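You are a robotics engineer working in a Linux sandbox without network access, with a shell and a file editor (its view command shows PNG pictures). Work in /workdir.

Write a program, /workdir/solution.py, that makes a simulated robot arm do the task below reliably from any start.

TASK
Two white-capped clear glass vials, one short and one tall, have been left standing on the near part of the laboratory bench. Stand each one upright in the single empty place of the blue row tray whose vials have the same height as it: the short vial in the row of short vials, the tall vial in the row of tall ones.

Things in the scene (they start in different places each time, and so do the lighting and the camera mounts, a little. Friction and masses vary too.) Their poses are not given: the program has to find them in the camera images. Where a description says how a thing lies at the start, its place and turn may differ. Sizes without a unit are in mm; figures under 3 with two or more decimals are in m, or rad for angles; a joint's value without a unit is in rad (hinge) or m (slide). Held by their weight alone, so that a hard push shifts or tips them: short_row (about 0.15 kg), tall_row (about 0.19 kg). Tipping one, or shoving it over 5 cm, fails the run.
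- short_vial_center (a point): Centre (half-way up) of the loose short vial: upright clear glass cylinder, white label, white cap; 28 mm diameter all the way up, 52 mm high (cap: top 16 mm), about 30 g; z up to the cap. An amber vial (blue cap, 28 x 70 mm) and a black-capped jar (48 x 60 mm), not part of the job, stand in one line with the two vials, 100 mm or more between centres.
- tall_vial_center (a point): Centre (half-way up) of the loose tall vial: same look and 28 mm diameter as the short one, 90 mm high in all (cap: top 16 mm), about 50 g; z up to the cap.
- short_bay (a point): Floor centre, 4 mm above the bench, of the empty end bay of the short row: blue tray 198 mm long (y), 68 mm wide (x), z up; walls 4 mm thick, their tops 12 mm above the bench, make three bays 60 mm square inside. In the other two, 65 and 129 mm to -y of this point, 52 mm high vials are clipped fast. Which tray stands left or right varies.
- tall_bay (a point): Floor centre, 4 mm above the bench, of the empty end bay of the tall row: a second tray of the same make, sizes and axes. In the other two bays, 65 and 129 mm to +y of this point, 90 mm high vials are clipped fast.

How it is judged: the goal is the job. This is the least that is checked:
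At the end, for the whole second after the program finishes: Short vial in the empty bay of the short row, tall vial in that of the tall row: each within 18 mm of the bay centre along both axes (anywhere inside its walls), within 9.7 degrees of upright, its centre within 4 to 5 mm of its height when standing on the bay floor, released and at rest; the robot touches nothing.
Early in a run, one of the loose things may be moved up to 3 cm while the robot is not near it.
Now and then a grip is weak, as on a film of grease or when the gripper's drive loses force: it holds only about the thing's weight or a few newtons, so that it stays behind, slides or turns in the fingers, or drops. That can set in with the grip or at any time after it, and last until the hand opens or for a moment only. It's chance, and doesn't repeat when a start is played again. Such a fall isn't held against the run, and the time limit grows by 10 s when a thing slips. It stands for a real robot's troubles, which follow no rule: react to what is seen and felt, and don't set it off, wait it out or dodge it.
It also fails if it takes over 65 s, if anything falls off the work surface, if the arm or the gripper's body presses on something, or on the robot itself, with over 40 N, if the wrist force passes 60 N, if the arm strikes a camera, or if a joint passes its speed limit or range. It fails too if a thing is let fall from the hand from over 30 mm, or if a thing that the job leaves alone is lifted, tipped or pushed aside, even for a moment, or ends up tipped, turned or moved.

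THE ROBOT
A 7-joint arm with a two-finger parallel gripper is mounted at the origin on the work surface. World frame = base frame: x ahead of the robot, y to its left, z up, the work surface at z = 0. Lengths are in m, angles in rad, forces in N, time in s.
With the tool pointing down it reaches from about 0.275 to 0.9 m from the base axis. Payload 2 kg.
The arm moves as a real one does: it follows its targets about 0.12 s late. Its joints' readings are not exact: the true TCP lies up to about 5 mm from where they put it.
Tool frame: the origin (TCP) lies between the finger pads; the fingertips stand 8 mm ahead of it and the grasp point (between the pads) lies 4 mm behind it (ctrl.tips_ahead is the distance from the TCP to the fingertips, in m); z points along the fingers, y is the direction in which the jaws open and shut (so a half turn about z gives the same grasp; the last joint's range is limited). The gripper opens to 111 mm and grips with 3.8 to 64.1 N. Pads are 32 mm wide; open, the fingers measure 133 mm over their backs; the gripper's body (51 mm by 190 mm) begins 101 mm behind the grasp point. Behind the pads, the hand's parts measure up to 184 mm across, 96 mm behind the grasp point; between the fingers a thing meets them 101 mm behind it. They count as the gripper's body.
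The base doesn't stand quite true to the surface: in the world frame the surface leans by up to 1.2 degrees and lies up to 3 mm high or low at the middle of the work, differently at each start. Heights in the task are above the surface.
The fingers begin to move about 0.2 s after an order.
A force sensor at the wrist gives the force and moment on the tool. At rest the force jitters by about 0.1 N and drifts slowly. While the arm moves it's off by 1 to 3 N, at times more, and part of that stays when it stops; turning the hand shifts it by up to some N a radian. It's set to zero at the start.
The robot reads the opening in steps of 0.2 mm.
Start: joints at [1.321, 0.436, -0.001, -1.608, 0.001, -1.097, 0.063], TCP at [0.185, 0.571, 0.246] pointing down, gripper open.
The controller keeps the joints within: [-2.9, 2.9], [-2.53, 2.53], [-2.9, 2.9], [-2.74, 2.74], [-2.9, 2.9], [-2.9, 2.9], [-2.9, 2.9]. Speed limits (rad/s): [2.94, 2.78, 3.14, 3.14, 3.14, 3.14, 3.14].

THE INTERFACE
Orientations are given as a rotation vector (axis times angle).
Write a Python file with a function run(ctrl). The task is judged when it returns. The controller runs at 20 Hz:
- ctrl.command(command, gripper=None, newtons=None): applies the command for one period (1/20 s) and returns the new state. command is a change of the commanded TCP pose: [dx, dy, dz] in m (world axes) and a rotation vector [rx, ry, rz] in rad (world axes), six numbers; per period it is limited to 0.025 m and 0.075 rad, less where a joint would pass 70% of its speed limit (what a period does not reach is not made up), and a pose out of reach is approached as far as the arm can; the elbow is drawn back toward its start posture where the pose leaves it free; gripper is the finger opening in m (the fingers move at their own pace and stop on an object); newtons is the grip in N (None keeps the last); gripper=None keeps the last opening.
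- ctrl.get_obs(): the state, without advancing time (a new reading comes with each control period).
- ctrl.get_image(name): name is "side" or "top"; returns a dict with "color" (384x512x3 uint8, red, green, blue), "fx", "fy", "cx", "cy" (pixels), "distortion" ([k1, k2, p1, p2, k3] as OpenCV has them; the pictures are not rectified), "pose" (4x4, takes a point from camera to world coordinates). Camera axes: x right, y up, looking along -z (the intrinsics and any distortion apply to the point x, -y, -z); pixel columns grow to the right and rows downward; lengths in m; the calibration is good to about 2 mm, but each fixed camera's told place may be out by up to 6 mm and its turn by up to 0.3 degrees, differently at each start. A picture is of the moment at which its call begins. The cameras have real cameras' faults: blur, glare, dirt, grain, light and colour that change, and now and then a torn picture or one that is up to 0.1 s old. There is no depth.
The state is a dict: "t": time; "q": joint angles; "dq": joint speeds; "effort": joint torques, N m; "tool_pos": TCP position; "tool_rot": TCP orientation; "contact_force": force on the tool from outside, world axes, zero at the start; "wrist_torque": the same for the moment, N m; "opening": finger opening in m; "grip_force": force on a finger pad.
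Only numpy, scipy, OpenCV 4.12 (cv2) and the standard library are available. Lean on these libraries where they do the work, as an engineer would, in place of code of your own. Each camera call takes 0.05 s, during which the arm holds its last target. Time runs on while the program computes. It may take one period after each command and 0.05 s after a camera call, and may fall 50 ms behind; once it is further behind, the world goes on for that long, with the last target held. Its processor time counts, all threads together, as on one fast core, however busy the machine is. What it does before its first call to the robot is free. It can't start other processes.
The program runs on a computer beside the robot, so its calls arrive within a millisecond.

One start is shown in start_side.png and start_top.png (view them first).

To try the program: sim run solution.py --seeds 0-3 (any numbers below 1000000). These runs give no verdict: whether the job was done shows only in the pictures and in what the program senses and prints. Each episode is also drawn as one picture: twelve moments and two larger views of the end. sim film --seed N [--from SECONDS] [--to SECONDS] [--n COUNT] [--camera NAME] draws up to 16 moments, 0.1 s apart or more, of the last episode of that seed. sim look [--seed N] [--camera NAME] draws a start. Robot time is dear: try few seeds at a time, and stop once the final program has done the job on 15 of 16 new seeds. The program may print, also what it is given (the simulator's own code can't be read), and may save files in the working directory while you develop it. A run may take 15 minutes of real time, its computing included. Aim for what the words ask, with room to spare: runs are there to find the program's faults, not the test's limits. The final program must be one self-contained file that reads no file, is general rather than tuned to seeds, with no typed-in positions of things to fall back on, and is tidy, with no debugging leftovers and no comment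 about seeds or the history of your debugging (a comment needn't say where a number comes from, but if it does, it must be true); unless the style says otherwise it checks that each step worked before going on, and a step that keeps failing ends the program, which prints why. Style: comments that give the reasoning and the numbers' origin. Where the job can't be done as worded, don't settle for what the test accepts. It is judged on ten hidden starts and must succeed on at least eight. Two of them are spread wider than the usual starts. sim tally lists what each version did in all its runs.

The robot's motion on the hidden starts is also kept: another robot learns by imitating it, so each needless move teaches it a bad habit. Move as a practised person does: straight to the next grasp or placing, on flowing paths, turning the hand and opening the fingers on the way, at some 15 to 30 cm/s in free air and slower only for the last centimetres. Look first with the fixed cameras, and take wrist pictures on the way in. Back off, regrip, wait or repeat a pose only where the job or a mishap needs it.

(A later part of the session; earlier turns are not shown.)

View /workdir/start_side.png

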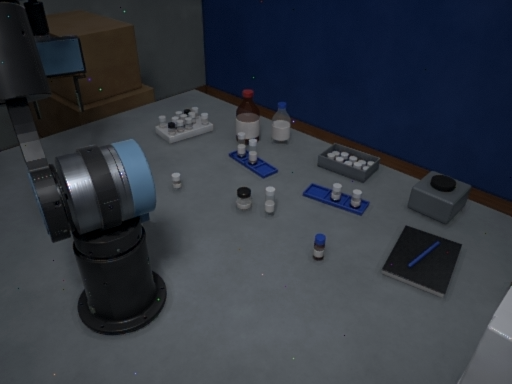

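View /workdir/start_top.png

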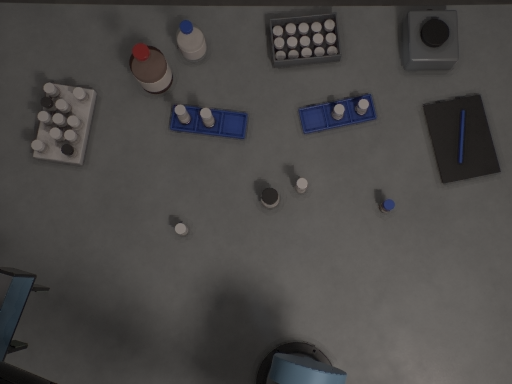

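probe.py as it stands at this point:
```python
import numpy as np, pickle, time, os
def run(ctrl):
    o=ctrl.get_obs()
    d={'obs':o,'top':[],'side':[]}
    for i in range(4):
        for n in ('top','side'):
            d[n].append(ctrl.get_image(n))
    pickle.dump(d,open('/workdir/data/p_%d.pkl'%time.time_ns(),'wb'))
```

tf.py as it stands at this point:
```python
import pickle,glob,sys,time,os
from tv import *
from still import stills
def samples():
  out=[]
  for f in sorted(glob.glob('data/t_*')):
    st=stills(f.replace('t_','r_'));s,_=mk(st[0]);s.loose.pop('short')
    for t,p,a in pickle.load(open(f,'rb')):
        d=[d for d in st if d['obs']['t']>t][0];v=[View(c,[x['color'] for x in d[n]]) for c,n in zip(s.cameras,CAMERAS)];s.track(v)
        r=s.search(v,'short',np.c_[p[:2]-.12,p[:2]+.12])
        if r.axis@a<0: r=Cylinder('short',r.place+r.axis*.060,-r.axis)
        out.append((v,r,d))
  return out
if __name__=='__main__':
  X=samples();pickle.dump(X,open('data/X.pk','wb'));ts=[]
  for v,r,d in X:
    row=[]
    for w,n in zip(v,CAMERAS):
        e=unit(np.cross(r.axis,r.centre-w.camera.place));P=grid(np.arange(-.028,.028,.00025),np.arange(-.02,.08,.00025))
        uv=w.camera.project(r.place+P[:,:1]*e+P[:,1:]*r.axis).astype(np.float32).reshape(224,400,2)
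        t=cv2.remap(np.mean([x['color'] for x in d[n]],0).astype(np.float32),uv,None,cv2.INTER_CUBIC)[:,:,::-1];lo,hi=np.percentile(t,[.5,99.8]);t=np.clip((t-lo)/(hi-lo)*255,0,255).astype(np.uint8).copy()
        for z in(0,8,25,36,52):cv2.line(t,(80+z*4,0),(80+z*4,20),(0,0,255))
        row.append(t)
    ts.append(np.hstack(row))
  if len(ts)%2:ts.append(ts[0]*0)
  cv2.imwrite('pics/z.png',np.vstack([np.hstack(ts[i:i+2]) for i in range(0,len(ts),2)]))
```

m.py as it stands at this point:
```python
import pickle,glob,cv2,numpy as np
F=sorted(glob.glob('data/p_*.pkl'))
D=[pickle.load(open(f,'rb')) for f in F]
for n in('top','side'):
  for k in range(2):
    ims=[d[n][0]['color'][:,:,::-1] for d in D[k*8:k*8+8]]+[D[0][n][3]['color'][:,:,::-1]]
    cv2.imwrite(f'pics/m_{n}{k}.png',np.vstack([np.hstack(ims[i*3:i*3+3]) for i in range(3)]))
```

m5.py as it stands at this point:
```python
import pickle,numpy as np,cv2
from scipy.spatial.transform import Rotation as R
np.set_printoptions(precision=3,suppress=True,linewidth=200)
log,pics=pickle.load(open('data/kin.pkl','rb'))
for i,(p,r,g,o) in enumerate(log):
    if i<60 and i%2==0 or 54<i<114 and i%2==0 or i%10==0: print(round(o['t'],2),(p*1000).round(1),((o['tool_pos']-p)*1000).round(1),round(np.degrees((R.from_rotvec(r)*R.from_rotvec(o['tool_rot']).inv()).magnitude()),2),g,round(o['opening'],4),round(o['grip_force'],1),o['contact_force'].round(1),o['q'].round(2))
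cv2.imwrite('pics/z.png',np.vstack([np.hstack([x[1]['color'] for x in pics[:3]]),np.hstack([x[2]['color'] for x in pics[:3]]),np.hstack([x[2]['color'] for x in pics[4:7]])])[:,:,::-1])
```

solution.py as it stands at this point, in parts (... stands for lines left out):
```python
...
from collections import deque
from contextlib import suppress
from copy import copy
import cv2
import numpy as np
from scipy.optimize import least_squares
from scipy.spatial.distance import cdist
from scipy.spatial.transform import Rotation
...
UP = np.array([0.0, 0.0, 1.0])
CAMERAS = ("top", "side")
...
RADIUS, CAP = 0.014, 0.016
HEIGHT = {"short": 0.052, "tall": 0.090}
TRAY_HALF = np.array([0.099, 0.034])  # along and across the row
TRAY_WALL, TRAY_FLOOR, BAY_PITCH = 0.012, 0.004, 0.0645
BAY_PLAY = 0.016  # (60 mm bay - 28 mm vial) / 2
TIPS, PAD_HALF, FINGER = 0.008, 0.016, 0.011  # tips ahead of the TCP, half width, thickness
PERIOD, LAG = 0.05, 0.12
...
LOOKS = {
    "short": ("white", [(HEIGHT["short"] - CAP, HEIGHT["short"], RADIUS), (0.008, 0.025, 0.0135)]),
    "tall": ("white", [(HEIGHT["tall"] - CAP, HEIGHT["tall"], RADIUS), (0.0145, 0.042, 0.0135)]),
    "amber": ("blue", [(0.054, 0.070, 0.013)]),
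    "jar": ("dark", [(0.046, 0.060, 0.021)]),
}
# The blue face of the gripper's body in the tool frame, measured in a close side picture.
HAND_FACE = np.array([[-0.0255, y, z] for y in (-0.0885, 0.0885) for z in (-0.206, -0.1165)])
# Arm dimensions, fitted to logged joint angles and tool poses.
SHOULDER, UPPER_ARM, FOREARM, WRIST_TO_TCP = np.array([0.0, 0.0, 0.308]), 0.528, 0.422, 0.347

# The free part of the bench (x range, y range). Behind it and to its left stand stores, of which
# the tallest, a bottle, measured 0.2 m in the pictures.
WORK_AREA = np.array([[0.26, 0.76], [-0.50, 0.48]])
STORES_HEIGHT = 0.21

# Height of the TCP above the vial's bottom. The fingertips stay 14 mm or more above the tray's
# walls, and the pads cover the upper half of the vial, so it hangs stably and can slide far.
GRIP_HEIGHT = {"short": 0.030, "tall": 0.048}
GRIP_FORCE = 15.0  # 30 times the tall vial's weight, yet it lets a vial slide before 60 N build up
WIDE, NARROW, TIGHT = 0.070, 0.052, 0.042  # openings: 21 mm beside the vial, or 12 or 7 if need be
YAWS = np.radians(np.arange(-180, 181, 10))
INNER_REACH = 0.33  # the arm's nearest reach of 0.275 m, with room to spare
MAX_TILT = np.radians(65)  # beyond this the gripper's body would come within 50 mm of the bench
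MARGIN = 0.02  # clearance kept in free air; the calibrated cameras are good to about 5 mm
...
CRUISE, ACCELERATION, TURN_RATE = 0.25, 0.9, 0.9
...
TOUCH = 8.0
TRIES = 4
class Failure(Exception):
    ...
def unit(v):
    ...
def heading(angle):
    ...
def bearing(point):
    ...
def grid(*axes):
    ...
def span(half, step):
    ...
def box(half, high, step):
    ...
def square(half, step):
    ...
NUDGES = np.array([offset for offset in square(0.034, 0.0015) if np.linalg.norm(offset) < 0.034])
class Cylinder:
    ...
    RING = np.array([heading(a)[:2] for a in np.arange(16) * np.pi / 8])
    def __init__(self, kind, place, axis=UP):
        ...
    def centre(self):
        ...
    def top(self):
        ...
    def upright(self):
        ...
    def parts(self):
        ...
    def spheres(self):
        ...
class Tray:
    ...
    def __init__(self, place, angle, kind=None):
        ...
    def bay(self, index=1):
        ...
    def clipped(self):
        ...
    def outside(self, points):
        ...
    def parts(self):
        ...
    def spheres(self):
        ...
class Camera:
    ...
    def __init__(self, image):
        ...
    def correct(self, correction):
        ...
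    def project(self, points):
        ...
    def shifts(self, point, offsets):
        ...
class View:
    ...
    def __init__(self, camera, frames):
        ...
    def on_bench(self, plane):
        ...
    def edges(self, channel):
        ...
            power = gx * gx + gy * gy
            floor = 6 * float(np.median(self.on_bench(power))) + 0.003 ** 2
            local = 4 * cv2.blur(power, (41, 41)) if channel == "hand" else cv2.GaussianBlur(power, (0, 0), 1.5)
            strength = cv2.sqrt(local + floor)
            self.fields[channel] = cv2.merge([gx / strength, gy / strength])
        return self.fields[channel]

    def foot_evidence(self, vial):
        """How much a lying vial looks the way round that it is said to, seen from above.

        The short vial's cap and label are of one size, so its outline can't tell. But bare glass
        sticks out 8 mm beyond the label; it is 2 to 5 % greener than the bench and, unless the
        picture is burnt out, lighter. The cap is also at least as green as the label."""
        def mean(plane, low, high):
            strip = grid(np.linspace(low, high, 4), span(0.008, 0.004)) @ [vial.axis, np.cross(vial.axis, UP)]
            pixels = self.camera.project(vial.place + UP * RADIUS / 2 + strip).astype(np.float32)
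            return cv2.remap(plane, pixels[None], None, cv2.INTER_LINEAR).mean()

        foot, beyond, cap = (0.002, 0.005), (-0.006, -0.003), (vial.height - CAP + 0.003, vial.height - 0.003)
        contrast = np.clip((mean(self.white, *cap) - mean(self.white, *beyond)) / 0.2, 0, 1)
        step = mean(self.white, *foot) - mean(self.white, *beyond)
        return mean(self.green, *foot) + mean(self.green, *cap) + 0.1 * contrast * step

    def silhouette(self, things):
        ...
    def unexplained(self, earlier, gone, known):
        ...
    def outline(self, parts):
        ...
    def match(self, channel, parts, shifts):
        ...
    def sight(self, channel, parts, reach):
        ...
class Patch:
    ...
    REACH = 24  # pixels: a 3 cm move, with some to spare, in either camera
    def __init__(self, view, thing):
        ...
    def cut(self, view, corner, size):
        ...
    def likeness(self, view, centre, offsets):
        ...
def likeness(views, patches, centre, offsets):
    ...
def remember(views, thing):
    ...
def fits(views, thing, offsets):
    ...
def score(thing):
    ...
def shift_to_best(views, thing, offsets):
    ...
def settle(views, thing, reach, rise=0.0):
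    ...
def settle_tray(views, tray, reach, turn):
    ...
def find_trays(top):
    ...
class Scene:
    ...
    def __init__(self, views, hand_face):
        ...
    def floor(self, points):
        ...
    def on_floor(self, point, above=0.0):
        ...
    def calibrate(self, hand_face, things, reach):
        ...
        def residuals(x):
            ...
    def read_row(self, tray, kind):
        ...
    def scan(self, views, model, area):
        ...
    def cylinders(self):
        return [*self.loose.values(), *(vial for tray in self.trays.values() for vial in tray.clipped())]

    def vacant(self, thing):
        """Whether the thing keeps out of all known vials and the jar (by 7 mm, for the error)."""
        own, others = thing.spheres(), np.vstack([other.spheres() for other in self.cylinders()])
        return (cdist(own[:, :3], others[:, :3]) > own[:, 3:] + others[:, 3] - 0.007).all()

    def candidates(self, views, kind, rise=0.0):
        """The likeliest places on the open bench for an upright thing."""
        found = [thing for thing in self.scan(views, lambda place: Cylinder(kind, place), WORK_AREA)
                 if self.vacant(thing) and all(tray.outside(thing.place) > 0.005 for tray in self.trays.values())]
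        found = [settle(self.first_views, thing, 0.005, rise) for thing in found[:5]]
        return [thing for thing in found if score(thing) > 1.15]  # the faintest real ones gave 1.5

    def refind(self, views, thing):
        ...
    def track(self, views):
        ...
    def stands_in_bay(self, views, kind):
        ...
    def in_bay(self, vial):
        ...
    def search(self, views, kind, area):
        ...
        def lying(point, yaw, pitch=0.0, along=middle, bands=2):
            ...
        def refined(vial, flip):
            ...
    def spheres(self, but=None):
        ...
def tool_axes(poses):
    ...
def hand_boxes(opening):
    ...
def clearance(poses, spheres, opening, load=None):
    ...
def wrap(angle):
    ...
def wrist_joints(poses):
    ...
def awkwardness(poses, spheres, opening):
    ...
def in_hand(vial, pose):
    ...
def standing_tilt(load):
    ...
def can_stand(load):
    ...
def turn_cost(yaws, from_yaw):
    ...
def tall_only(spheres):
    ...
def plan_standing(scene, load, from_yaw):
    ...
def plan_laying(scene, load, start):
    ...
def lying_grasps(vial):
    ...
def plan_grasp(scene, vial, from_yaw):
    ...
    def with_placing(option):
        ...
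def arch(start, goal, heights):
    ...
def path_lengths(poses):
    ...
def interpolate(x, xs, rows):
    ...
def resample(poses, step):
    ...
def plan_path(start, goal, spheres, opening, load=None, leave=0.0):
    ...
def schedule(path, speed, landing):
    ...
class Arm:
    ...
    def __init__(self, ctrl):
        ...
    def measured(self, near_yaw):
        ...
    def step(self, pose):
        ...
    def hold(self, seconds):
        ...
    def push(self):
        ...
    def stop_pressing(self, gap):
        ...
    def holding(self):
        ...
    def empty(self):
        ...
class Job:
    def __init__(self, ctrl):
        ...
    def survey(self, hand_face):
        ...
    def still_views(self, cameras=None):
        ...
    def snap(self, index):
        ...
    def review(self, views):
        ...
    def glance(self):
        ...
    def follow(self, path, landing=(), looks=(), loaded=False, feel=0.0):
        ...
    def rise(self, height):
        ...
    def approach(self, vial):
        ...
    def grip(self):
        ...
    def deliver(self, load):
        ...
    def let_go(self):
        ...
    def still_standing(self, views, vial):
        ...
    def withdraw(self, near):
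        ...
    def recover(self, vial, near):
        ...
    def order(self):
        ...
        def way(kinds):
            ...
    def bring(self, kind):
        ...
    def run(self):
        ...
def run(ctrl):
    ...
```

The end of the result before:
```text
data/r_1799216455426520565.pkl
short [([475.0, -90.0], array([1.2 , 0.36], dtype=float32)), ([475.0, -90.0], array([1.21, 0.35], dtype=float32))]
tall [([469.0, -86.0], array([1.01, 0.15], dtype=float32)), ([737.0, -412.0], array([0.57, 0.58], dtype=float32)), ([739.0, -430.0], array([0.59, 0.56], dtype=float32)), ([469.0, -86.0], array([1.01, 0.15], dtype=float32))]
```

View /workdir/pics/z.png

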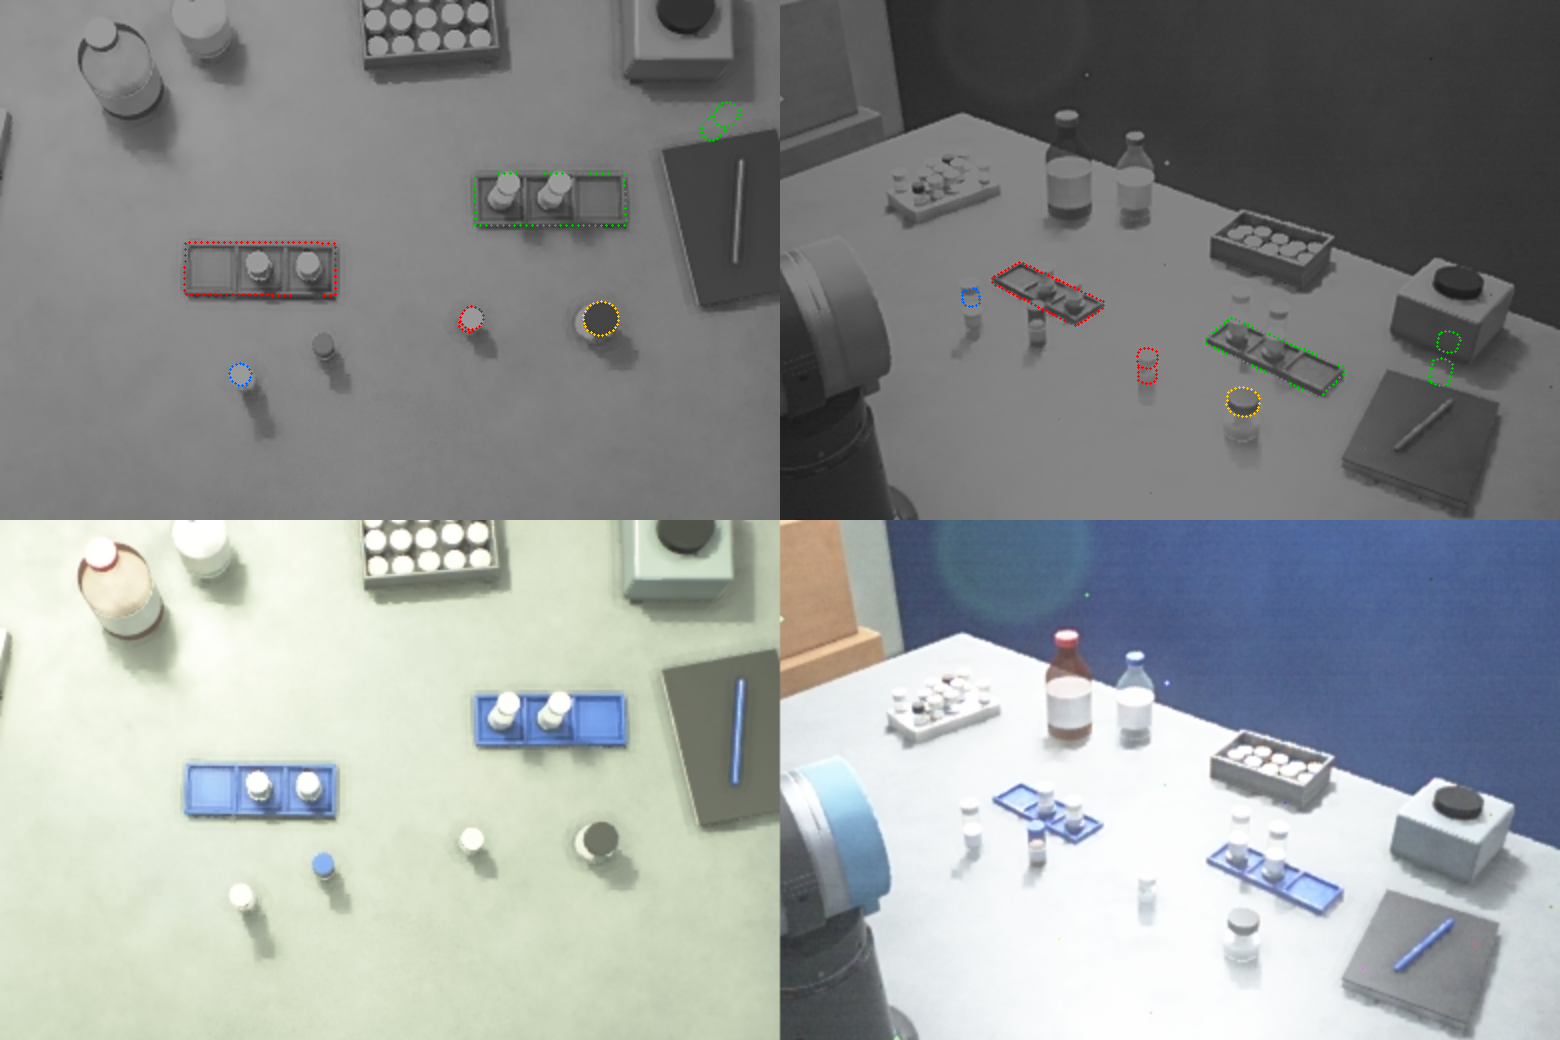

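```bash
cd /workdir; sim run probe.py --seeds 200-235 | grep -c ran; python3 - <<'E'
s=open('solution.py').read()
def rep(a,b):
    global s
    assert s.count(a)==1,a
    s=s.replace(a,b)
def cut(a,b,new):
    global s
    i=s.index(a);j=s.index(b,i);s=s[:i]+new+s[j:]
rep('''    def foot_evidence(''','''    def sample(self, plane, points):
        """The mean of a channel over the pixels that show some world points."""
        return cv2.remap(plane, self.camera.project(points)[None].astype(np.float32), None, cv2.INTER_LINEAR).mean()

    def foot_evidence(''')
rep('''            pixels = self.camera.project(vial.place + UP * RADIUS / 2 + strip).astype(np.float32)
            return cv2.remap(plane, pixels[None], None, cv2.INTER_LINEAR).mean()
''','''            return self.sample(plane, vial.place + UP * RADIUS / 2 + strip)
''')
cut("    def candidates(","        found = [settle(self.first",'''    def blue_capped(self, thing):
        """Whether its cap is about as blue as the trays. An outline alone can't tell, because a
        burnt-out white cap turns bluish when the white balance is applied."""
        top, spot = self.first_views[0], square(0.005, 0.005)
        tray = min(top.sample(top.blue, tray.bay() + 3 * spot) for tray in self.trays.values())
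        return top.sample(top.blue, thing.place + UP * thing.height + spot) > 0.45 * tray

    def candidates(self, views, kind, rise=0.0):
        """The likeliest places on the open bench for an upright thing."""
        found = [thing for thing in self.scan(views, lambda place: Cylinder(kind, place), WORK_AREA)[:16]
                 if all(tray.outside(thing.place) > 0.005 for tray in self.trays.values())
                 and self.vacant(thing) and self.blue_capped(thing) == (kind == "amber")]
''')
open('solution.py','w').write(s)
E
cat > tm.py <<'E'
import pickle,glob,sys,os
from tf import *
import solution
def starts():
    if not os.path.exists('data/starts.pk'):
        D=[pickle.load(open(f,'rb')) for f in sorted(glob.glob('data/p_*.pkl'))]+[stills(f)[0] for f in sorted(glob.glob('data/r_*'))[-10:]]
        pickle.dump(D,open('data/starts.pk','wb'))
    return pickle.load(open('data/starts.pk','rb'))
def one(a):
    i,d=a
    try:s,h=mk(d)
    except Failure as e: return f'{i} FAIL {e}',None
    v=s.first_views;L=dict(s.loose);top=v[0];spot=square(.005,.005)
    tb=min(top.sample(top.blue,t.bay()+3*spot) for t in s.trays.values());bl={k:top.sample(top.blue,t.place+UP*t.height+spot)/tb for k,t in L.items()}
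    for k in HEIGHT: del s.loose[k]
    sw=sum(score(settle(v,Cylinder(k,L[o].place),.025)) for k,o in(('short','tall'),('tall','short')))
    cl=max([score(c) for k in HEIGHT for c in s.scan(v,lambda p:Cylinder(k,p),WORK_AREA) if min(np.linalg.norm(c.place-L[o].place) for o in L)>.045 and all(t.outside(c.place)>.005 for t in s.trays.values())])
    tr=list(s.trays.values());rd=[sum(s.read_row(t,k)[0] for t,k in zip(o,HEIGHT)) for o in(tr,tr[::-1])]
    txt=f"{i} short {L['short'].fit} tall {L['tall'].fit} swapmargin {score(L['short'])+score(L['tall'])-sw:.2f} clutter {cl:.2f} amber {L['amber'].fit} jar {L['jar'].fit} blue {np.array(list(bl.values()))} rows {rd[0]-rd[1]:.2f} {[round(np.degrees(t.angle)%360) for t in tr]} hand {np.array([w.sight('hand',[h],2)[1] for w in v])}"
    th=[(t.parts(),col[t.kind]) for t in [*tr,*L.values()]];im=draw(top,th,(120,470,80,280),1);cv2.putText(im,str(i),(3,12),0,.4,(0,0,255))
    return txt,im
if __name__=='__main__':
    from multiprocessing import Pool
    R=Pool(4).map(one,list(enumerate(starts())))
    for t,_ in R:print(t)
    ims=[im for _,im in R[16:] if im is not None];ims+=[ims[0]*0]*(-len(ims)%5)
    cv2.imwrite('pics/z.png',np.vstack([np.hstack(ims[i:i+5]) for i in range(0,len(ims),5)]))
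E
python3 tm.py
```

View /workdir/pics/z.png

```text
36
0 short [1.25 0.89] tall [1.17 0.98] swapmargin 1.08 clutter 0.98 amber [1.28 1.16] jar [1.34 1.29] blue [ 1.11 -0.   -0.08 -0.07] rows 2.17 [103, 268] hand [0.88 0.91]
1 short [1.2  0.76] tall [1.15 0.74] swapmargin 0.83 clutter 1.05 amber [1.27 1.18] jar [1.23 1.31] blue [ 1.04  0.03 -0.11 -0.11] rows 1.48 [76, 276] hand [0.67 0.87]
2 short [1.22 0.67] tall [1.1  0.59] swapmargin 0.62 clutter 1.09 amber [1.26 1.18] jar [1.29 1.3 ] blue [ 1.22 -0.03 -0.06 -0.03] rows 1.50 [78, 257] hand [0.6  0.83]
3 short [1.15 0.59] tall [1.13 0.7 ] swapmargin 0.56 clutter 1.10 amber [1.28 1.06] jar [1.35 0.95] blue [ 1.1  -0.05 -0.16 -0.14] rows 1.97 [92, 260] hand [0.78 0.74]
4 short [1.17 0.36] tall [1.18 0.52] swapmargin 0.29 clutter 1.06 amber [1.26 1.21] jar [1.32 1.31] blue [ 1.02 -0.02 -0.29 -0.28] rows 1.74 [84, 256] hand [0.85 0.88]
5 short [1.26 1.11] tall [1.23 1.21] swapmargin 1.38 clutter 1.20 amber [1.28 1.14] jar [1.27 1.31] blue [ 1.15 -0.07 -0.06 -0.04] rows 2.47 [78, 261] hand [0.97 1.05]
6 short [1.22 0.97] tall [1.24 1.1 ] swapmargin 1.44 clutter 1.27 amber [1.27 1.15] jar [1.37 1.32] blue [ 0.98 -0.03 -0.   -0.  ] rows 2.18 [87, 265] hand [0.74 0.95]
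7 short [1.16 0.48] tall [1.12 0.47] swapmargin 0.62 clutter 1.08 amber [1.26 1.06] jar [1.34 1.27] blue [ 1.06 -0.04  0.03  0.01] rows 1.08 [82, 279] hand [0.78 0.82]
8 short [1.12 0.88] tall [0.94 0.68] swapmargin 1.07 clutter 1.14 amber [1.29 0.98] jar [1.29 1.34] blue [ 1.   -0.02  0.08  0.08] rows 0.95 [98, 281] hand [0.92 0.99]
9 short [0.97 1.04] tall [1.14 1.16] swapmargin 1.41 clutter 1.27 amber [1.28 1.2 ] jar [1.37 1.34] blue [ 1.06 -0.06 -0.29 -0.3 ] rows 2.40 [98, 266] hand [0.68 0.96]
10 short [0.87 1.12] tall [0.99 1.21] swapmargin 1.42 clutter 1.22 amber [1.29 1.05] jar [1.3  1.29] blue [ 1.04 -0.02  0.02  0.02] rows 2.29 [77, 260] hand [0.91 0.87]
11 short [1.25 0.78] tall [1.18 0.92] swapmargin 1.06 clutter 1.01 amber [1.29 1.14] jar [1.4 1.2] blue [ 1.07 -0.05 -0.03 -0.03] rows 2.23 [80, 279] hand [0.81 0.98]
12 short [0.89 0.92] tall [1.09 1.06] swapmargin 1.38 clutter 1.07 amber [1.28 1.19] jar [1.36 1.28] blue [ 1.04 -0.04  0.07  0.06] rows 2.50 [81, 259] hand [0.8  0.77]
13 short [1.19 0.72] tall [1.2  0.72] swapmargin 1.19 clutter 0.97 amber [1.28 0.71] jar [1.33 1.3 ] blue [ 1.18  0.01 -0.12 -0.1 ] rows 1.54 [83, 256] hand [0.69 0.88]
14 short [1.07 0.72] tall [1.14 0.81] swapmargin 0.79 clutter 0.99 amber [1.28 1.14] jar [1.26 1.32] blue [1.34 0.   0.03 0.03] rows 2.02 [100, 276] hand [0.7  0.91]
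15 short [1.2  0.85] tall [1.23 0.92] swapmargin 1.20 clutter 1.08 amber [1.27 1.09] jar [1.33 1.32] blue [ 1.4  -0.03  0.13  0.12] rows 2.32 [77, 265] hand [0.92 0.92]
16 short [1.23 0.9 ] tall [1.26 0.99] swapmargin 1.22 clutter 1.33 amber [1.26 1.17] jar [1.37 1.31] blue [ 1.19 -0.02 -0.14 -0.14] rows 2.95 [81, 267] hand [0.82 0.83]
17 short [1.28 0.6 ] tall [1.19 0.87] swapmargin 0.95 clutter 1.11 amber [1.26 1.15] jar [1.28 1.31] blue [ 1.12 -0.03 -0.18 -0.21] rows 2.16 [95, 280] hand [0.54 0.85]
18 short [1.13 1.2 ] tall [1.17 1.05] swapmargin 1.46 clutter 1.44 amber [1.29 0.95] jar [1.32 1.33] blue [ 1.23 -0.06  0.14 -0.04] rows 2.85 [83, 269] hand [0.85 0.86]
19 short [1.1  1.04] tall [1.22 1.1 ] swapmargin 1.60 clutter 1.10 amber [1.27 1.19] jar [1.36 1.34] blue [ 1.04 -0.02  0.12  0.11] rows 2.78 [92, 271] hand [0.82 0.87]
20 short [1.14 0.78] tall [1.16 0.73] swapmargin 0.98 clutter 1.03 amber [1.28 1.16] jar [1.38 1.3 ] blue [ 1.05 -0.02 -0.01 -0.03] rows 1.02 [81, 258] hand [0.86 0.95]
21 short [1.24 0.62] tall [1.1  0.74] swapmargin 0.95 clutter 1.04 amber [1.26 1.14] jar [1.34 1.1 ] blue [ 1.41 -0.03  0.01  0.01] rows 1.41 [82, 263] hand [0.51 0.77]
22 short [1.28 1.1 ] tall [1.26 1.19] swapmargin 1.67 clutter 1.33 amber [1.28 1.18] jar [1.34 1.34] blue [ 1.1  -0.01 -0.01 -0.02] rows 2.90 [85, 280] hand [0.89 0.83]
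23 short [1.17 0.78] tall [1.12 0.68] swapmargin 1.01 clutter 1.03 amber [1.28 1.06] jar [1.34 1.02] blue [ 1.33 -0.03 -0.05 -0.05] rows 1.95 [92, 264] hand [0.69 0.82]
24 short [1.14 0.51] tall [1.13 0.59] swapmargin 0.54 clutter 1.01 amber [1.27 1.1 ] jar [1.35 1.08] blue [ 1.32 -0.04  0.1   0.11] rows 1.35 [76, 276] hand [0.9  0.76]
25 short [1.22 1.21] tall [1.11 1.28] swapmargin 1.44 clutter 1.32 amber [1.28 1.17] jar [1.3  1.32] blue [ 1.11 -0.07  0.09  0.09] rows 2.88 [91, 283] hand [0.58 0.84]
26 short [1.11 0.8 ] tall [1.14 0.84] swapmargin 1.04 clutter 1.13 amber [1.24 1.22] jar [1.36 1.21] blue [ 1.05 -0.01 -0.07 -0.07] rows 1.54 [93, 269] hand [0.76 0.81]
27 short [1.23 1.03] tall [1.13 1.18] swapmargin 1.32 clutter 1.43 amber [1.26 1.17] jar [1.31 1.34] blue [ 0.91 -0.02 -0.08 -0.08] rows 2.61 [94, 272] hand [0.84 0.86]
28 short [1.18 0.66] tall [1.21 0.73] swapmargin 0.90 clutter 0.94 amber [1.25 1.13] jar [1.31 1.3 ] blue [ 1.21 -0.03 -0.04  0.02] rows 2.33 [98, 273] hand [0.83 0.86]
29 short [1.29 0.77] tall [1.17 0.71] swapmargin 1.00 clutter 1.12 amber [1.28 1.01] jar [1.34 1.33] blue [ 1.47 -0.06  0.32  0.29] rows 1.65 [87, 258] hand [0.6  0.75]
30 short [1.03 0.69] tall [1.1  1.04] swapmargin 0.92 clutter 1.01 amber [1.27 1.17] jar [1.36 1.34] blue [ 1.24 -0.03 -0.16 -0.16] rows 2.02 [101, 256] hand [0.91 0.84]
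31 short [1.2 0.6] tall [1.17 0.81] swapmargin 0.95 clutter 1.09 amber [1.26 1.17] jar [1.36 1.25] blue [ 1.18 -0.02 -0.01 -0.01] rows 1.33 [100, 272] hand [0.65 0.86]
32 short [1.33 0.7 ] tall [1.2  0.74] swapmargin 0.76 clutter 0.97 amber [1.27 0.96] jar [1.33 1.32] blue [ 1.18 -0.04 -0.11 -0.12] rows 1.68 [93, 269] hand [0.73 0.82]
33 short [1.23 1.19] tall [1.16 1.3 ] swapmargin 1.66 clutter 1.27 amber [1.27 1.18] jar [1.23 1.33] blue [0.97 0.01 0.11 0.1 ] rows 2.86 [95, 276] hand [0.89 0.9 ]
34 short [1.21 0.59] tall [1.19 0.77] swapmargin 0.66 clutter 0.99 amber [1.28 1.12] jar [1.34 1.34] blue [ 1.4  -0.03 -0.07 -0.1 ] rows 1.20 [94, 259] hand [0.67 0.73]
35 short [1.19 0.95] tall [1.17 1.12] swapmargin 1.58 clutter 1.19 amber [1.26 1.18] jar [1.35 1.33] blue [ 1.06 -0.03 -0.06 -0.03] rows 2.74 [104, 261] hand [0.93 0.98]
36 short [1.12 0.79] tall [1.24 1.14] swapmargin 1.19 clutter 1.00 amber [1.28 1.12] jar [1.25 1.24] blue [ 1.03 -0.03 -0.06 -0.06] rows 2.69 [102, 283] hand [0.98 0.82]
37 short [1.22 0.67] tall [1.15 0.75] swapmargin 0.66 clutter 1.18 amber [1.27 1.16] jar [1.32 1.3 ] blue [ 1.04 -0.04 -0.07 -0.07] rows 1.62 [95, 261] hand [0.54 0.85]
38 short [1.11 0.56] tall [1.16 0.65] swapmargin 0.51 clutter 0.97 amber [1.26 1.16] jar [1.29 0.18] blue [ 1.1  -0.02 -0.11 -0.13] rows 1.88 [101, 271] hand [0.72 0.95]
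39 short [1.11 0.59] tall [1.13 0.76] swapmargin 0.56 clutter 0.99 amber [1.28 0.97] jar [1.34 1.32] blue [ 1.14 -0.03  0.04  0.01] rows 2.03 [85, 274] hand [0.73 0.8 ]
40 short [1.27 0.57] tall [1.24 0.69] swapmargin 0.92 clutter 1.04 amber [1.29 1.18] jar [1.35 1.2 ] blue [ 1.12 -0.03  0.13  0.1 ] rows 1.35 [79, 282] hand [0.64 0.96]
41 short [1.25 0.59] tall [1.15 0.68] swapmargin 0.96 clutter 1.08 amber [1.28 0.7 ] jar [1.23 1.18] blue [ 1.13 -0.02  0.   -0.05] rows 1.41 [82, 276] hand [0.54 0.96]
42 short [1.2  0.88] tall [1.2  0.99] swapmargin 1.19 clutter 0.98 amber [1.26 1.15] jar [1.33 1.29] blue [ 0.99 -0.02  0.07  0.06] rows 1.98 [100, 257] hand [0.98 0.98]
43 short [1.22 0.55] tall [1.07 0.62] swapmargin 0.64 clutter 1.12 amber [1.28 1.17] jar [1.37 1.33] blue [ 1.04 -0.05  0.09  0.16] rows 1.94 [86, 283] hand [0.83 0.98]
44 short [0.95 0.82] tall [1.22 1.  ] swapmargin 1.23 clutter 0.98 amber [1.28 1.  ] jar [1.35 1.32] blue [ 1.14  0.14  0.12 -0.14] rows 2.16 [84, 283] hand [0.89 0.83]
45 short [1.21 0.78] tall [1.18 0.9 ] swapmargin 1.15 clutter 1.06 amber [1.27 1.16] jar [1.37 1.22] blue [ 1.15 -0.06 -0.09 -0.13] rows 1.89 [84, 265] hand [1.01 0.91]
46 short [1.05 0.95] tall [1.07 1.02] swapmargin 1.11 clutter 1.02 amber [1.25 1.17] jar [1.34 1.32] blue [ 1.1  -0.01 -0.   -0.  ] rows 2.60 [104, 281] hand [0.82 0.89]
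47 short [1.26 0.61] tall [0.96 0.77] swapmargin 0.85 clutter 1.03 amber [1.28 1.12] jar [1.34 1.27] blue [ 1.07 -0.    0.05 -0.01] rows 1.77 [88, 259] hand [0.82 0.9 ]
48 short [1.1  1.02] tall [1.07 1.18] swapmargin 1.13 clutter 1.15 amber [1.28 1.17] jar [1.2  1.36] blue [ 1.08 -0.03 -0.16 -0.17] rows 2.36 [83, 266] hand [1.   0.92]
49 short [1.23 0.67] tall [1.21 1.05] swapmargin 1.01 clutter 1.08 amber [1.26 1.18] jar [1.35 1.34] blue [ 0.99 -0.04 -0.12 -0.12] rows 2.00 [88, 267] hand [0.79 0.86]
50 short [1.27 0.75] tall [1.25 1.01] swapmargin 1.41 clutter 0.94 amber [1.28 0.69] jar [1.39 1.11] blue [ 0.9  -0.04 -0.11 -0.13] rows 2.15 [84, 260] hand [0.84 0.81]
51 short [1.28 0.65] tall [1.15 0.79] swapmargin 0.91 clutter 0.99 amber [1.29 0.99] jar [1.3  1.11] blue [ 1.07 -0.07 -0.02 -0.06] rows 1.94 [78, 265] hand [0.78 0.95]
52 short [1.22 1.2 ] tall [1.11 1.24] swapmargin 1.70 clutter 1.35 amber [1.28 1.18] jar [1.32 1.36] blue [ 1.1  -0.04  0.    0.02] rows 3.01 [93, 266] hand [0.85 0.86]
53 short [1.23 1.09] tall [1.16 1.06] swapmargin 1.33 clutter 1.09 amber [1.26 1.15] jar [1.34 1.25] blue [ 1.21 -0.    0.08  0.21] rows 2.40 [100, 275] hand [0.78 0.85]
54 short [1.2  0.75] tall [1.16 0.89] swapmargin 0.82 clutter 1.03 amber [1.26 1.13] jar [1.33 1.34] blue [ 0.9  -0.02 -0.04  0.03] rows 1.98 [77, 281] hand [0.84 0.82]
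55 short [0.98 0.71] tall [1.11 0.71] swapmargin 1.01 clutter 0.98 amber [1.27 1.19] jar [1.31 1.35] blue [ 1.18 -0.02  0.    0.  ] rows 1.95 [84, 272] hand [0.82 0.95]
56 short [1.08 1.14] tall [1.07 1.08] swapmargin 1.73 clutter 1.00 amber [1.28 1.23] jar [1.38 1.34] blue [ 1.14 -0.03 -0.12 -0.12] rows 2.35 [79, 267] hand [0.72 0.95]
57 short [1.11 0.57] tall [1.18 0.81] swapmargin 0.80 clutter 1.20 amber [1.28 1.18] jar [1.32 1.35] blue [ 1.06 -0.04 -0.12 -0.11] rows 1.79 [89, 261] hand [0.67 0.77]
58 short [1.2  0.36] tall [1.16 0.5 ] swapmargin 0.33 clutter 1.14 amber [1.28 0.5 ] jar [1.26 1.23] blue [ 1.26 -0.04  0.13  0.14] rows 0.71 [91, 271] hand [0.73 0.82]
59 short [1.21 1.09] tall [1.24 1.13] swapmargin 1.18 clutter 1.37 amber [1.27 0.97] jar [1.32 1.31] blue [ 1.07 -0.06 -0.04 -0.04] rows 2.67 [96, 284] hand [0.84 0.93]
60 short [1.11 0.65] tall [1.04 0.73] swapmargin 0.94 clutter 1.11 amber [1.27 1.16] jar [1.28 0.8 ] blue [ 1.08 -0.07 -0.05 -0.02] rows 2.07 [86, 281] hand [0.69 0.84]
61 short [1.19 1.11] tall [1.1  1.25] swapmargin 1.66 clutter 1.21 amber [1.27 0.59] jar [1.35 1.35] blue [ 1.01 -0.    0.07  0.07] rows 2.92 [85, 270] hand [0.74 0.9 ]
```

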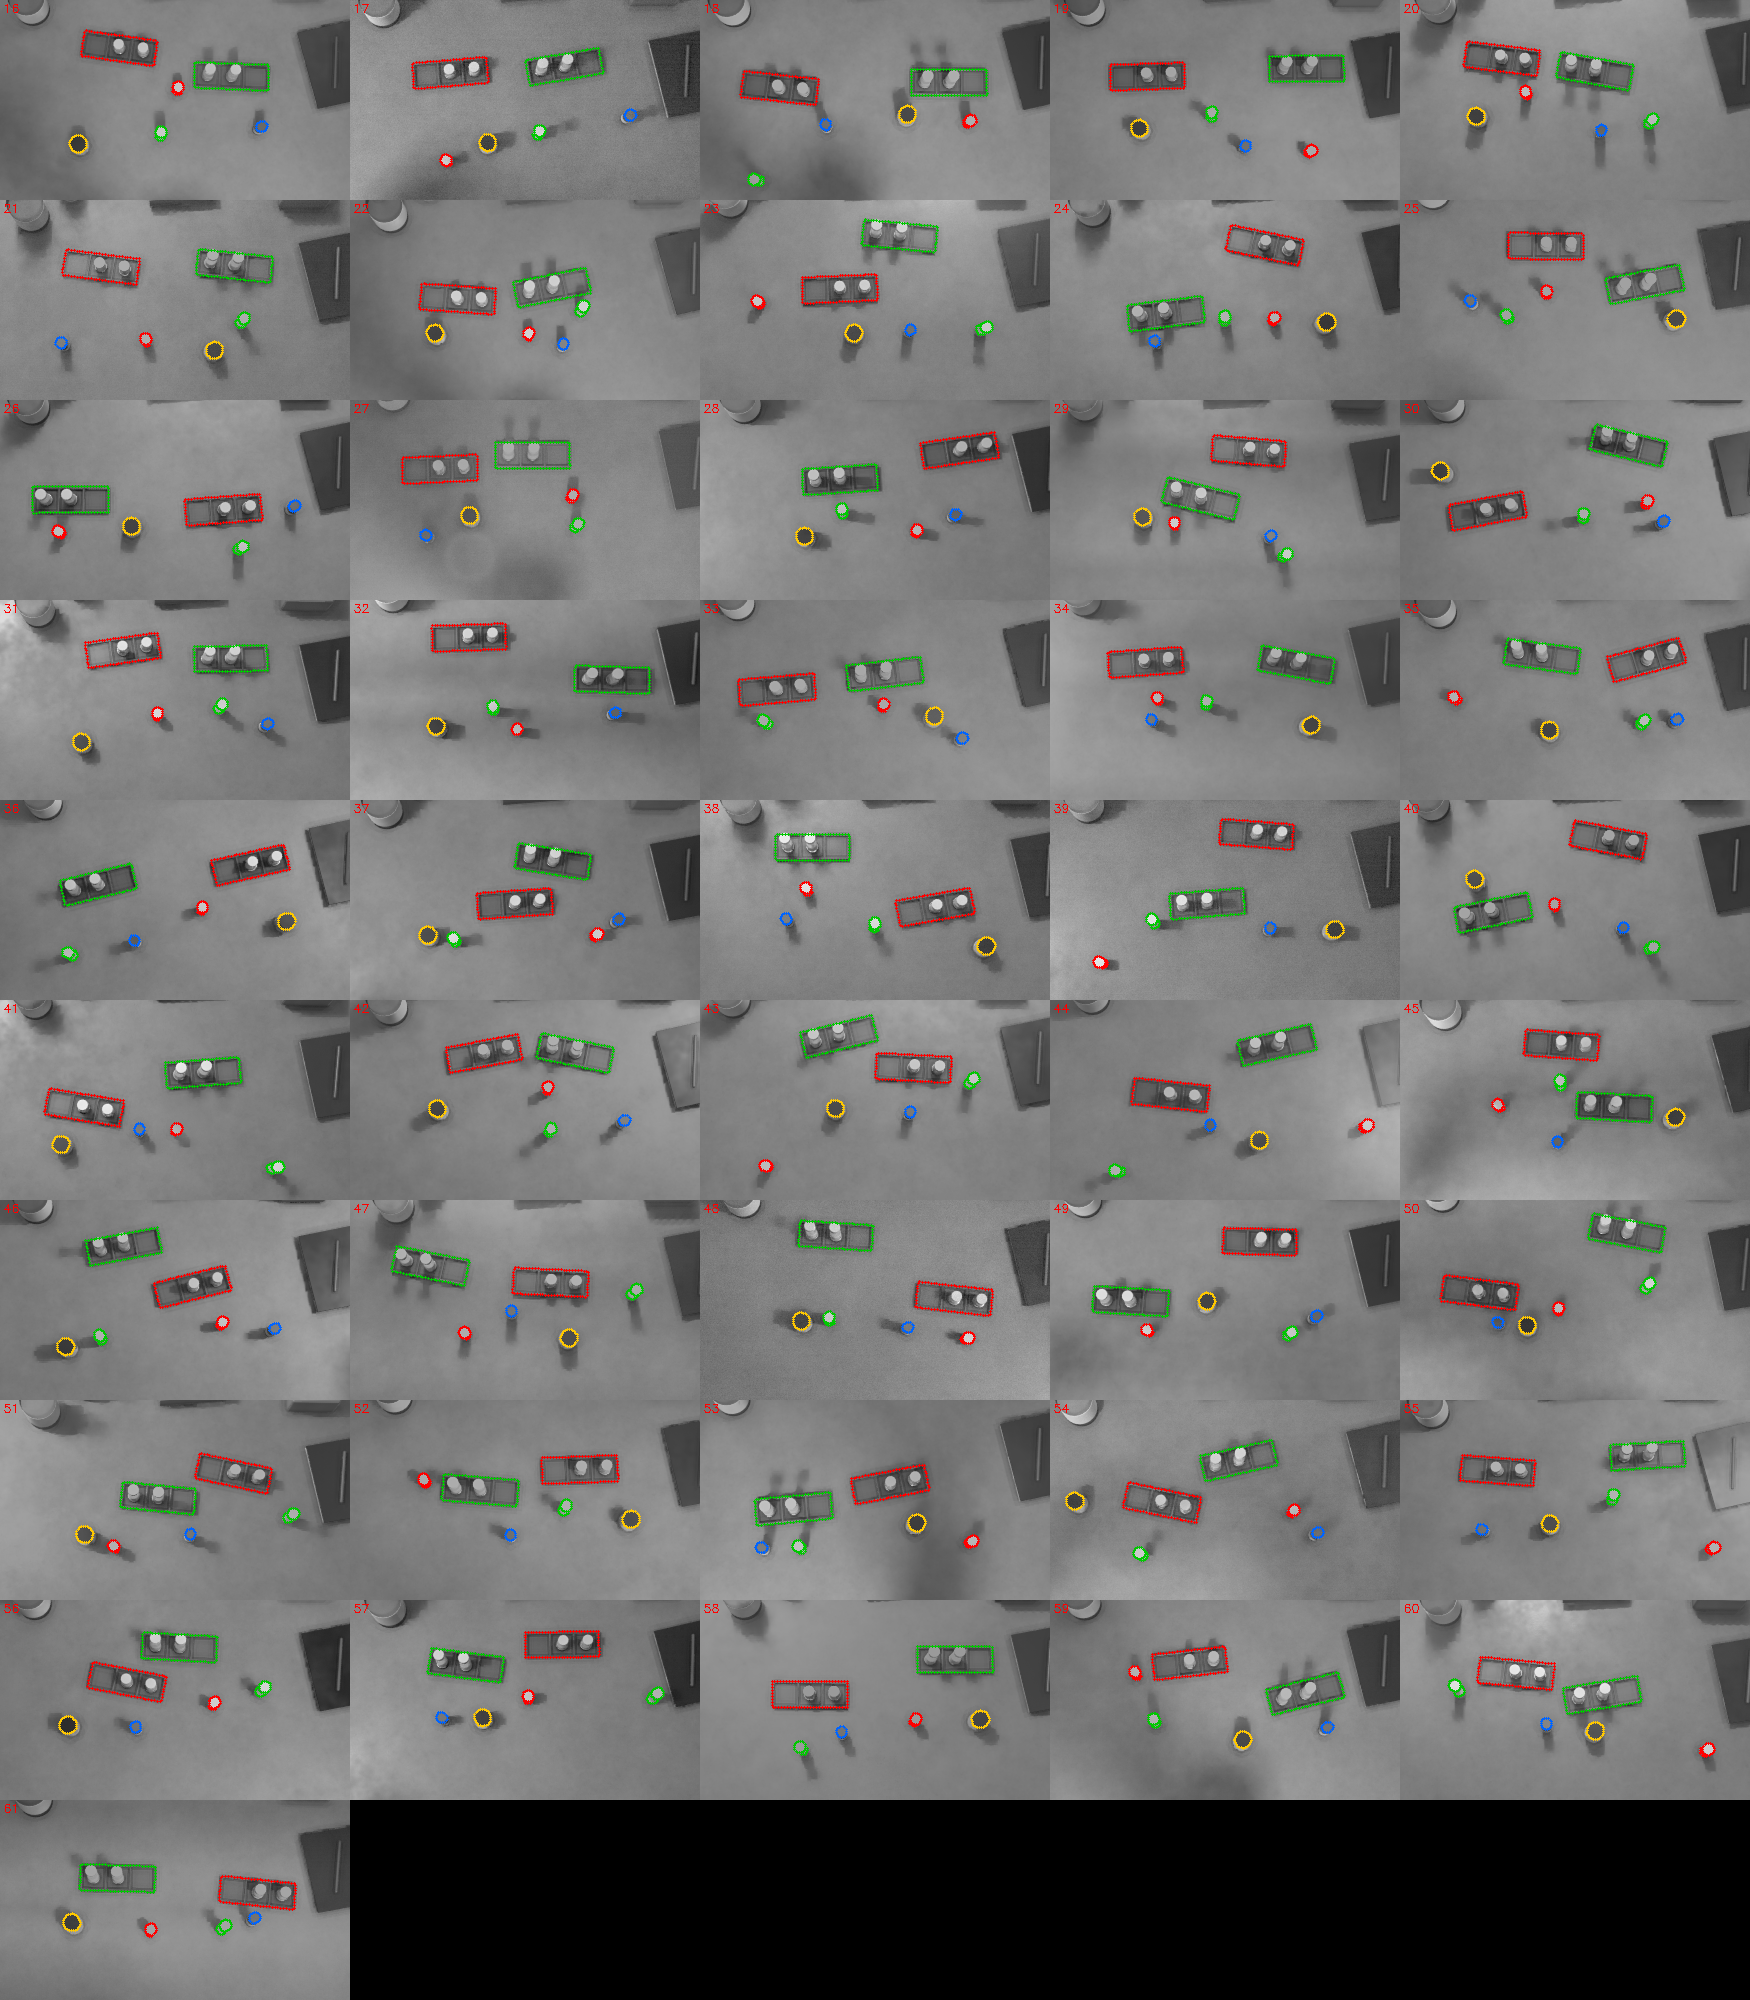

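```bash
cd /workdir; sed -i 's/> 0.45 \* tray/> 0.6 * tray/; s/WORK_AREA = np.array(\[\[0.26, 0.76\]/WORK_AREA = np.array([[0.20, 0.76]/' solution.py; cat > tp.py <<'E'
from tm import *
def two(a):
    i,d=a;s,h=mk(d);v=s.first_views;px=[]
    w=v[0];b=cv2.GaussianBlur(-w.blue[30:110,110:200],(0,0),1);m=(b>.6*b.max()).astype(np.uint8)
    k,l,st,c=cv2.connectedComponentsWithStats(m);q=c[l[np.unravel_index(b.argmax(),b.shape)]]+[110,30]
    cap=least_squares(lambda p:w.camera.project([*p,.195])[0]-q,[.8,.37]).x*1000
    j=Job.__new__(Job);j.scene=s;j.arm=Arm.__new__(Arm);j.arm.pose=pose=np.array([.185,.57,.246,1.257,0]);out='';leave=0;cs=[]
    for k in j.order():
        vial=s.loose[k];p,op=plan_grasp(s,vial,pose[3]);path=plan_path(pose,p,s.spheres(),op,leave=leave);del s.loose[k]
        c1=clearance(path,tall_only(s.spheres()),op).min();load=in_hand(vial,p);q,_=plan_standing(s,load,p[3]);pa=plan_path(p,q-[0,0,.009,0,0],s.spheres(),.028,load,vial.top+TIPS)
        c2=clearance(pa,tall_only(s.spheres()),NARROW,load).min();s.loose[k]=Cylinder(k,s.trays[k].bay());leave=s.loose[k].top+TIPS;pose=q
        out+=f" | {k} yaw {np.degrees(p[3]):.0f}>{np.degrees(q[3]):.0f} op {op} clr {c1*1e3:.0f} {c2*1e3:.0f} z {path[len(path)//2:,2].max():.2f} {pa[:,2].max():.2f}"
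    return cap,out
if __name__=='__main__':
    from multiprocessing import Pool
    R=Pool(4).map(two,list(enumerate(starts())));m=np.median([c for c,_ in R],0)
    for i,(c,o) in enumerate(R):print(i,(c-m).round(),o)
    for f in sorted(glob.glob('data/r_*')):
        log,_=pickle.load(open(f,'rb'));g=np.array([o['grip_force'] for _,c,o in log if c==0 and abs(o['opening']-.028)<.001 ])
        if ((g<13)&(g>0.05)).sum()>2:print(f,np.sort(g[g<13]).round(1)[[0,-1]],(g<13).sum())
E
python3 tp.py
```

```text
0 [-1.  0.]  | short yaw 70>70 op 0.07 clr 37 24 z 0.16 0.10 | tall yaw 70>60 op 0.07 clr 21 23 z 0.11 0.17
1 [ 3. -1.]  | tall yaw 70>70 op 0.07 clr 63 23 z 0.18 0.19 | short yaw 70>70 op 0.07 clr 21 21 z 0.11 0.14
2 [ 6. -1.]  | tall yaw 70>70 op 0.07 clr 67 25 z 0.18 0.22 | short yaw 80>80 op 0.07 clr 21 20 z 0.13 0.15
3 [-2. -2.]  | tall yaw 70>70 op 0.07 clr 89 36 z 0.18 0.14 | short yaw 70>70 op 0.07 clr 21 22 z 0.11 0.15
4 [-0. -4.]  | tall yaw 70>70 op 0.07 clr 68 36 z 0.18 0.14 | short yaw 70>60 op 0.07 clr 21 21 z 0.13 0.19
5 [-1. -1.]  | short yaw 70>70 op 0.07 clr 30 34 z 0.16 0.10 | tall yaw 70>70 op 0.07 clr 21 23 z 0.12 0.22
6 [2. 1.]  | tall yaw 70>70 op 0.07 clr 52 31 z 0.18 0.14 | short yaw 70>70 op 0.07 clr 21 24 z 0.12 0.14
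7 [2. 1.]  | tall yaw 70>70 op 0.07 clr 113 26 z 0.18 0.14 | short yaw 70>50 op 0.07 clr 21 25 z 0.11 0.10
8 [-2.  0.]  | tall yaw 70>70 op 0.07 clr 97 22 z 0.17 0.20 | short yaw 70>70 op 0.07 clr 21 26 z 0.11 0.15
9 [ 1. -4.]  | tall yaw 70>70 op 0.07 clr 31 21 z 0.18 0.19 | short yaw 70>70 op 0.07 clr 21 26 z 0.11 0.19
10 [-5.  1.]  | tall yaw 70>50 op 0.07 clr 178 26 z 0.18 0.22 | short yaw 50>50 op 0.07 clr 21 22 z 0.13 0.14
11 [-0. -0.]  | short yaw 70>60 op 0.07 clr 31 28 z 0.16 0.10 | tall yaw 60>70 op 0.07 clr 21 23 z 0.12 0.21
12 [-3.  3.]  | short yaw 70>50 op 0.07 clr 73 21 z 0.16 0.13 | tall yaw 50>50 op 0.07 clr 21 22 z 0.13 0.20
13 [5. 1.]  | short yaw 70>70 op 0.07 clr 26 22 z 0.18 0.16 | tall yaw 70>70 op 0.07 clr 15 23 z 0.12 0.18
14 [-1.  5.]  | tall yaw 70>70 op 0.07 clr 90 28 z 0.18 0.14 | short yaw 70>70 op 0.07 clr 21 22 z 0.11 0.10
15 [-1. -2.]  | tall yaw 70>70 op 0.07 clr 44 22 z 0.18 0.21 | short yaw 110>110 op 0.07 clr 21 24 z 0.12 0.14
16 [-2.  3.]  | tall yaw 70>70 op 0.07 clr 71 24 z 0.18 0.21 | short yaw 70>50 op 0.07 clr 21 22 z 0.14 0.14
17 [3. 1.]  | short yaw 70>70 op 0.07 clr 51 28 z 0.16 0.10 | tall yaw 70>70 op 0.07 clr 21 21 z 0.11 0.19
18 [-0.  6.]  | tall yaw 70>70 op 0.07 clr 142 25 z 0.17 0.22 | short yaw 70>70 op 0.07 clr 21 23 z 0.13 0.16
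19 [-0. -0.]  | tall yaw 70>70 op 0.07 clr 80 25 z 0.18 0.22 | short yaw 70>70 op 0.07 clr 21 22 z 0.12 0.14
20 [2. 1.]  | tall yaw 70>70 op 0.07 clr 61 37 z 0.18 0.14 | short yaw 70>70 op 0.07 clr 21 20 z 0.14 0.13
21 [ 0. -3.]  | short yaw 70>70 op 0.07 clr 71 22 z 0.16 0.12 | tall yaw 70>70 op 0.07 clr 21 34 z 0.10 0.14
22 [-4.  1.]  | tall yaw 70>70 op 0.07 clr 45 26 z 0.18 0.14 | short yaw 70>70 op 0.07 clr 21 23 z 0.13 0.14
23 [3. 2.]  | short yaw 70>70 op 0.07 clr 167 30 z 0.16 0.10 | tall yaw 70>60 op 0.07 clr 21 29 z 0.11 0.14
24 [ 2. -1.]  | tall yaw 70>70 op 0.07 clr 65 28 z 0.18 0.14 | short yaw 70>50 op 0.07 clr 21 26 z 0.11 0.10
25 [ 1. -3.]  | short yaw 70>70 op 0.07 clr 23 29 z 0.17 0.10 | tall yaw 70>70 op 0.07 clr 21 24 z 0.13 0.23
26 [0. 2.]  | short yaw 70>70 op 0.07 clr 30 25 z 0.16 0.16 | tall yaw 70>70 op 0.07 clr 21 23 z 0.12 0.18
27 [-0. -2.]  | tall yaw 50>60 op 0.07 clr 30 22 z 0.18 0.18 | short yaw 60>70 op 0.07 clr 21 21 z 0.12 0.14
28 [1. 2.]  | tall yaw 70>70 op 0.07 clr 30 25 z 0.18 0.14 | short yaw 70>70 op 0.07 clr 20 27 z 0.11 0.10
29 [-1.  4.]  | short yaw 70>60 op 0.07 clr 25 24 z 0.16 0.19 | tall yaw 60>60 op 0.07 clr 21 23 z 0.12 0.21
30 [ 2. -1.]  | tall yaw 70>50 op 0.07 clr 110 27 z 0.18 0.14 | short yaw 50>70 op 0.07 clr 21 25 z 0.12 0.15
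31 [1. 1.]  | short yaw 70>70 op 0.07 clr 62 26 z 0.16 0.10 | tall yaw 70>70 op 0.07 clr 21 24 z 0.11 0.14
32 [2. 3.]  | short yaw 70>70 op 0.07 clr 21 24 z 0.16 0.18 | tall yaw 70>70 op 0.07 clr 21 23 z 0.12 0.23
33 [-1.  5.]  | tall yaw 70>70 op 0.07 clr 36 23 z 0.18 0.22 | short yaw 70>70 op 0.07 clr 21 26 z 0.14 0.15
34 [-0. -1.]  | short yaw 140>120 op 0.07 clr 23 21 z 0.17 0.10 | tall yaw 120>100 op 0.07 clr 21 24 z 0.13 0.21
35 [-2. -2.]  | short yaw 80>80 op 0.07 clr 122 16 z 0.16 0.10 | tall yaw 80>80 op 0.07 clr 21 36 z 0.12 0.14
36 [ 0. -3.]  | tall yaw 70>70 op 0.07 clr 84 21 z 0.18 0.19 | short yaw 70>70 op 0.07 clr 21 25 z 0.11 0.10
37 [-1. -0.]  | tall yaw 70>70 op 0.07 clr 32 21 z 0.18 0.20 | short yaw 100>100 op 0.07 clr 21 23 z 0.12 0.14
38 [0. 3.]  | short yaw 70>70 op 0.07 clr 26 10 z 0.16 0.10 | tall yaw 70>60 op 0.07 clr 21 25 z 0.13 0.14
39 [1. 4.]  | short yaw 70>60 op 0.07 clr 82 20 z 0.15 0.18 | tall yaw 60>70 op 0.07 clr 21 22 z 0.13 0.22
40 [-2. -2.]  | tall yaw 70>70 op 0.07 clr 56 23 z 0.18 0.19 | short yaw 70>50 op 0.07 clr 20 26 z 0.11 0.10
41 [2. 1.]  | tall yaw 70>70 op 0.07 clr 119 28 z 0.18 0.14 | short yaw 70>70 op 0.07 clr 21 25 z 0.13 0.16
42 [ 4. -1.]  | tall yaw 70>70 op 0.07 clr 52 32 z 0.18 0.14 | short yaw 70>70 op 0.07 clr 21 21 z 0.13 0.13
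43 [ 2. -3.]  | short yaw 70>70 op 0.07 clr 135 25 z 0.16 0.16 | tall yaw 70>70 op 0.07 clr 21 24 z 0.10 0.20
44 [ 2. -4.]  | tall yaw 70>70 op 0.07 clr 157 20 z 0.17 0.21 | short yaw 70>70 op 0.07 clr 21 23 z 0.12 0.15
45 [-1.  0.]  | short yaw 70>60 op 0.07 clr 106 29 z 0.16 0.10 | tall yaw 60>60 op 0.07 clr 21 22 z 0.12 0.22
46 [-2.  0.]  | tall yaw 70>70 op 0.07 clr 35 25 z 0.18 0.14 | short yaw 70>80 op 0.07 clr 21 20 z 0.11 0.10
47 [ 1. -0.]  | short yaw 70>70 op 0.07 clr 77 21 z 0.16 0.14 | tall yaw 70>70 op 0.07 clr 21 23 z 0.11 0.20
48 [-3. -1.]  | tall yaw 70>60 op 0.07 clr 27 26 z 0.18 0.14 | short yaw 60>60 op 0.07 clr 21 21 z 0.11 0.11
49 [2. 0.]  | short yaw 70>60 op 0.07 clr 41 24 z 0.16 0.10 | tall yaw 70>70 op 0.07 clr 21 23 z 0.12 0.19
50 [ 0. -3.]  | short yaw 70>70 op 0.07 clr 24 24 z 0.17 0.15 | tall yaw 70>50 op 0.07 clr 21 26 z 0.12 0.14
51 [6. 1.]  | short yaw 70>70 op 0.07 clr 27 22 z 0.16 0.18 | tall yaw 70>70 op 0.07 clr 21 33 z 0.11 0.14
52 [-4.  1.]  | short yaw 70>70 op 0.07 clr 53 23 z 0.16 0.19 | tall yaw 70>70 op 0.07 clr 21 33 z 0.13 0.14
53 [-4.  4.]  | tall yaw 70>70 op 0.07 clr 48 29 z 0.18 0.14 | short yaw 70>70 op 0.07 clr 21 26 z 0.11 0.16
54 [-1. -2.]  | tall yaw 70>70 op 0.07 clr 89 21 z 0.18 0.21 | short yaw 70>70 op 0.07 clr 20 25 z 0.12 0.15
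55 [ 3. -1.]  | tall yaw 70>70 op 0.07 clr 56 21 z 0.18 0.20 | short yaw 70>70 op 0.07 clr 21 21 z 0.12 0.14
56 [-2. -1.]  | tall yaw 70>60 op 0.07 clr 77 27 z 0.18 0.14 | short yaw 60>60 op 0.07 clr 21 24 z 0.12 0.15
57 [ 1. -2.]  | short yaw 70>60 op 0.07 clr 35 27 z 0.16 0.10 | tall yaw 60>60 op 0.07 clr 21 30 z 0.10 0.14
58 [-16.  -1.]  | tall yaw 70>70 op 0.07 clr 56 20 z 0.18 0.21 | short yaw 70>70 op 0.07 clr 21 25 z 0.12 0.15
59 [-3. -1.]  | short yaw 70>70 op 0.07 clr 70 28 z 0.16 0.09 | tall yaw 70>80 op 0.07 clr 21 24 z 0.12 0.24
60 [2. 1.]  | tall yaw 70>70 op 0.07 clr 103 20 z 0.18 0.23 | short yaw 70>70 op 0.07 clr 21 21 z 0.11 0.19
61 [-4.  4.]  | short yaw 70>70 op 0.07 clr 76 30 z 0.16 0.10 | tall yaw 70>70 op 0.07 clr 21 31 z 0.13 0.14
data/r_1799215647396060989.pkl [ 8.5 12.6] 55
data/r_1799216349295026745.pkl [11.7 12.1] 85
data/r_1799216431334995209.pkl [ 2.8 11.2] 74
```

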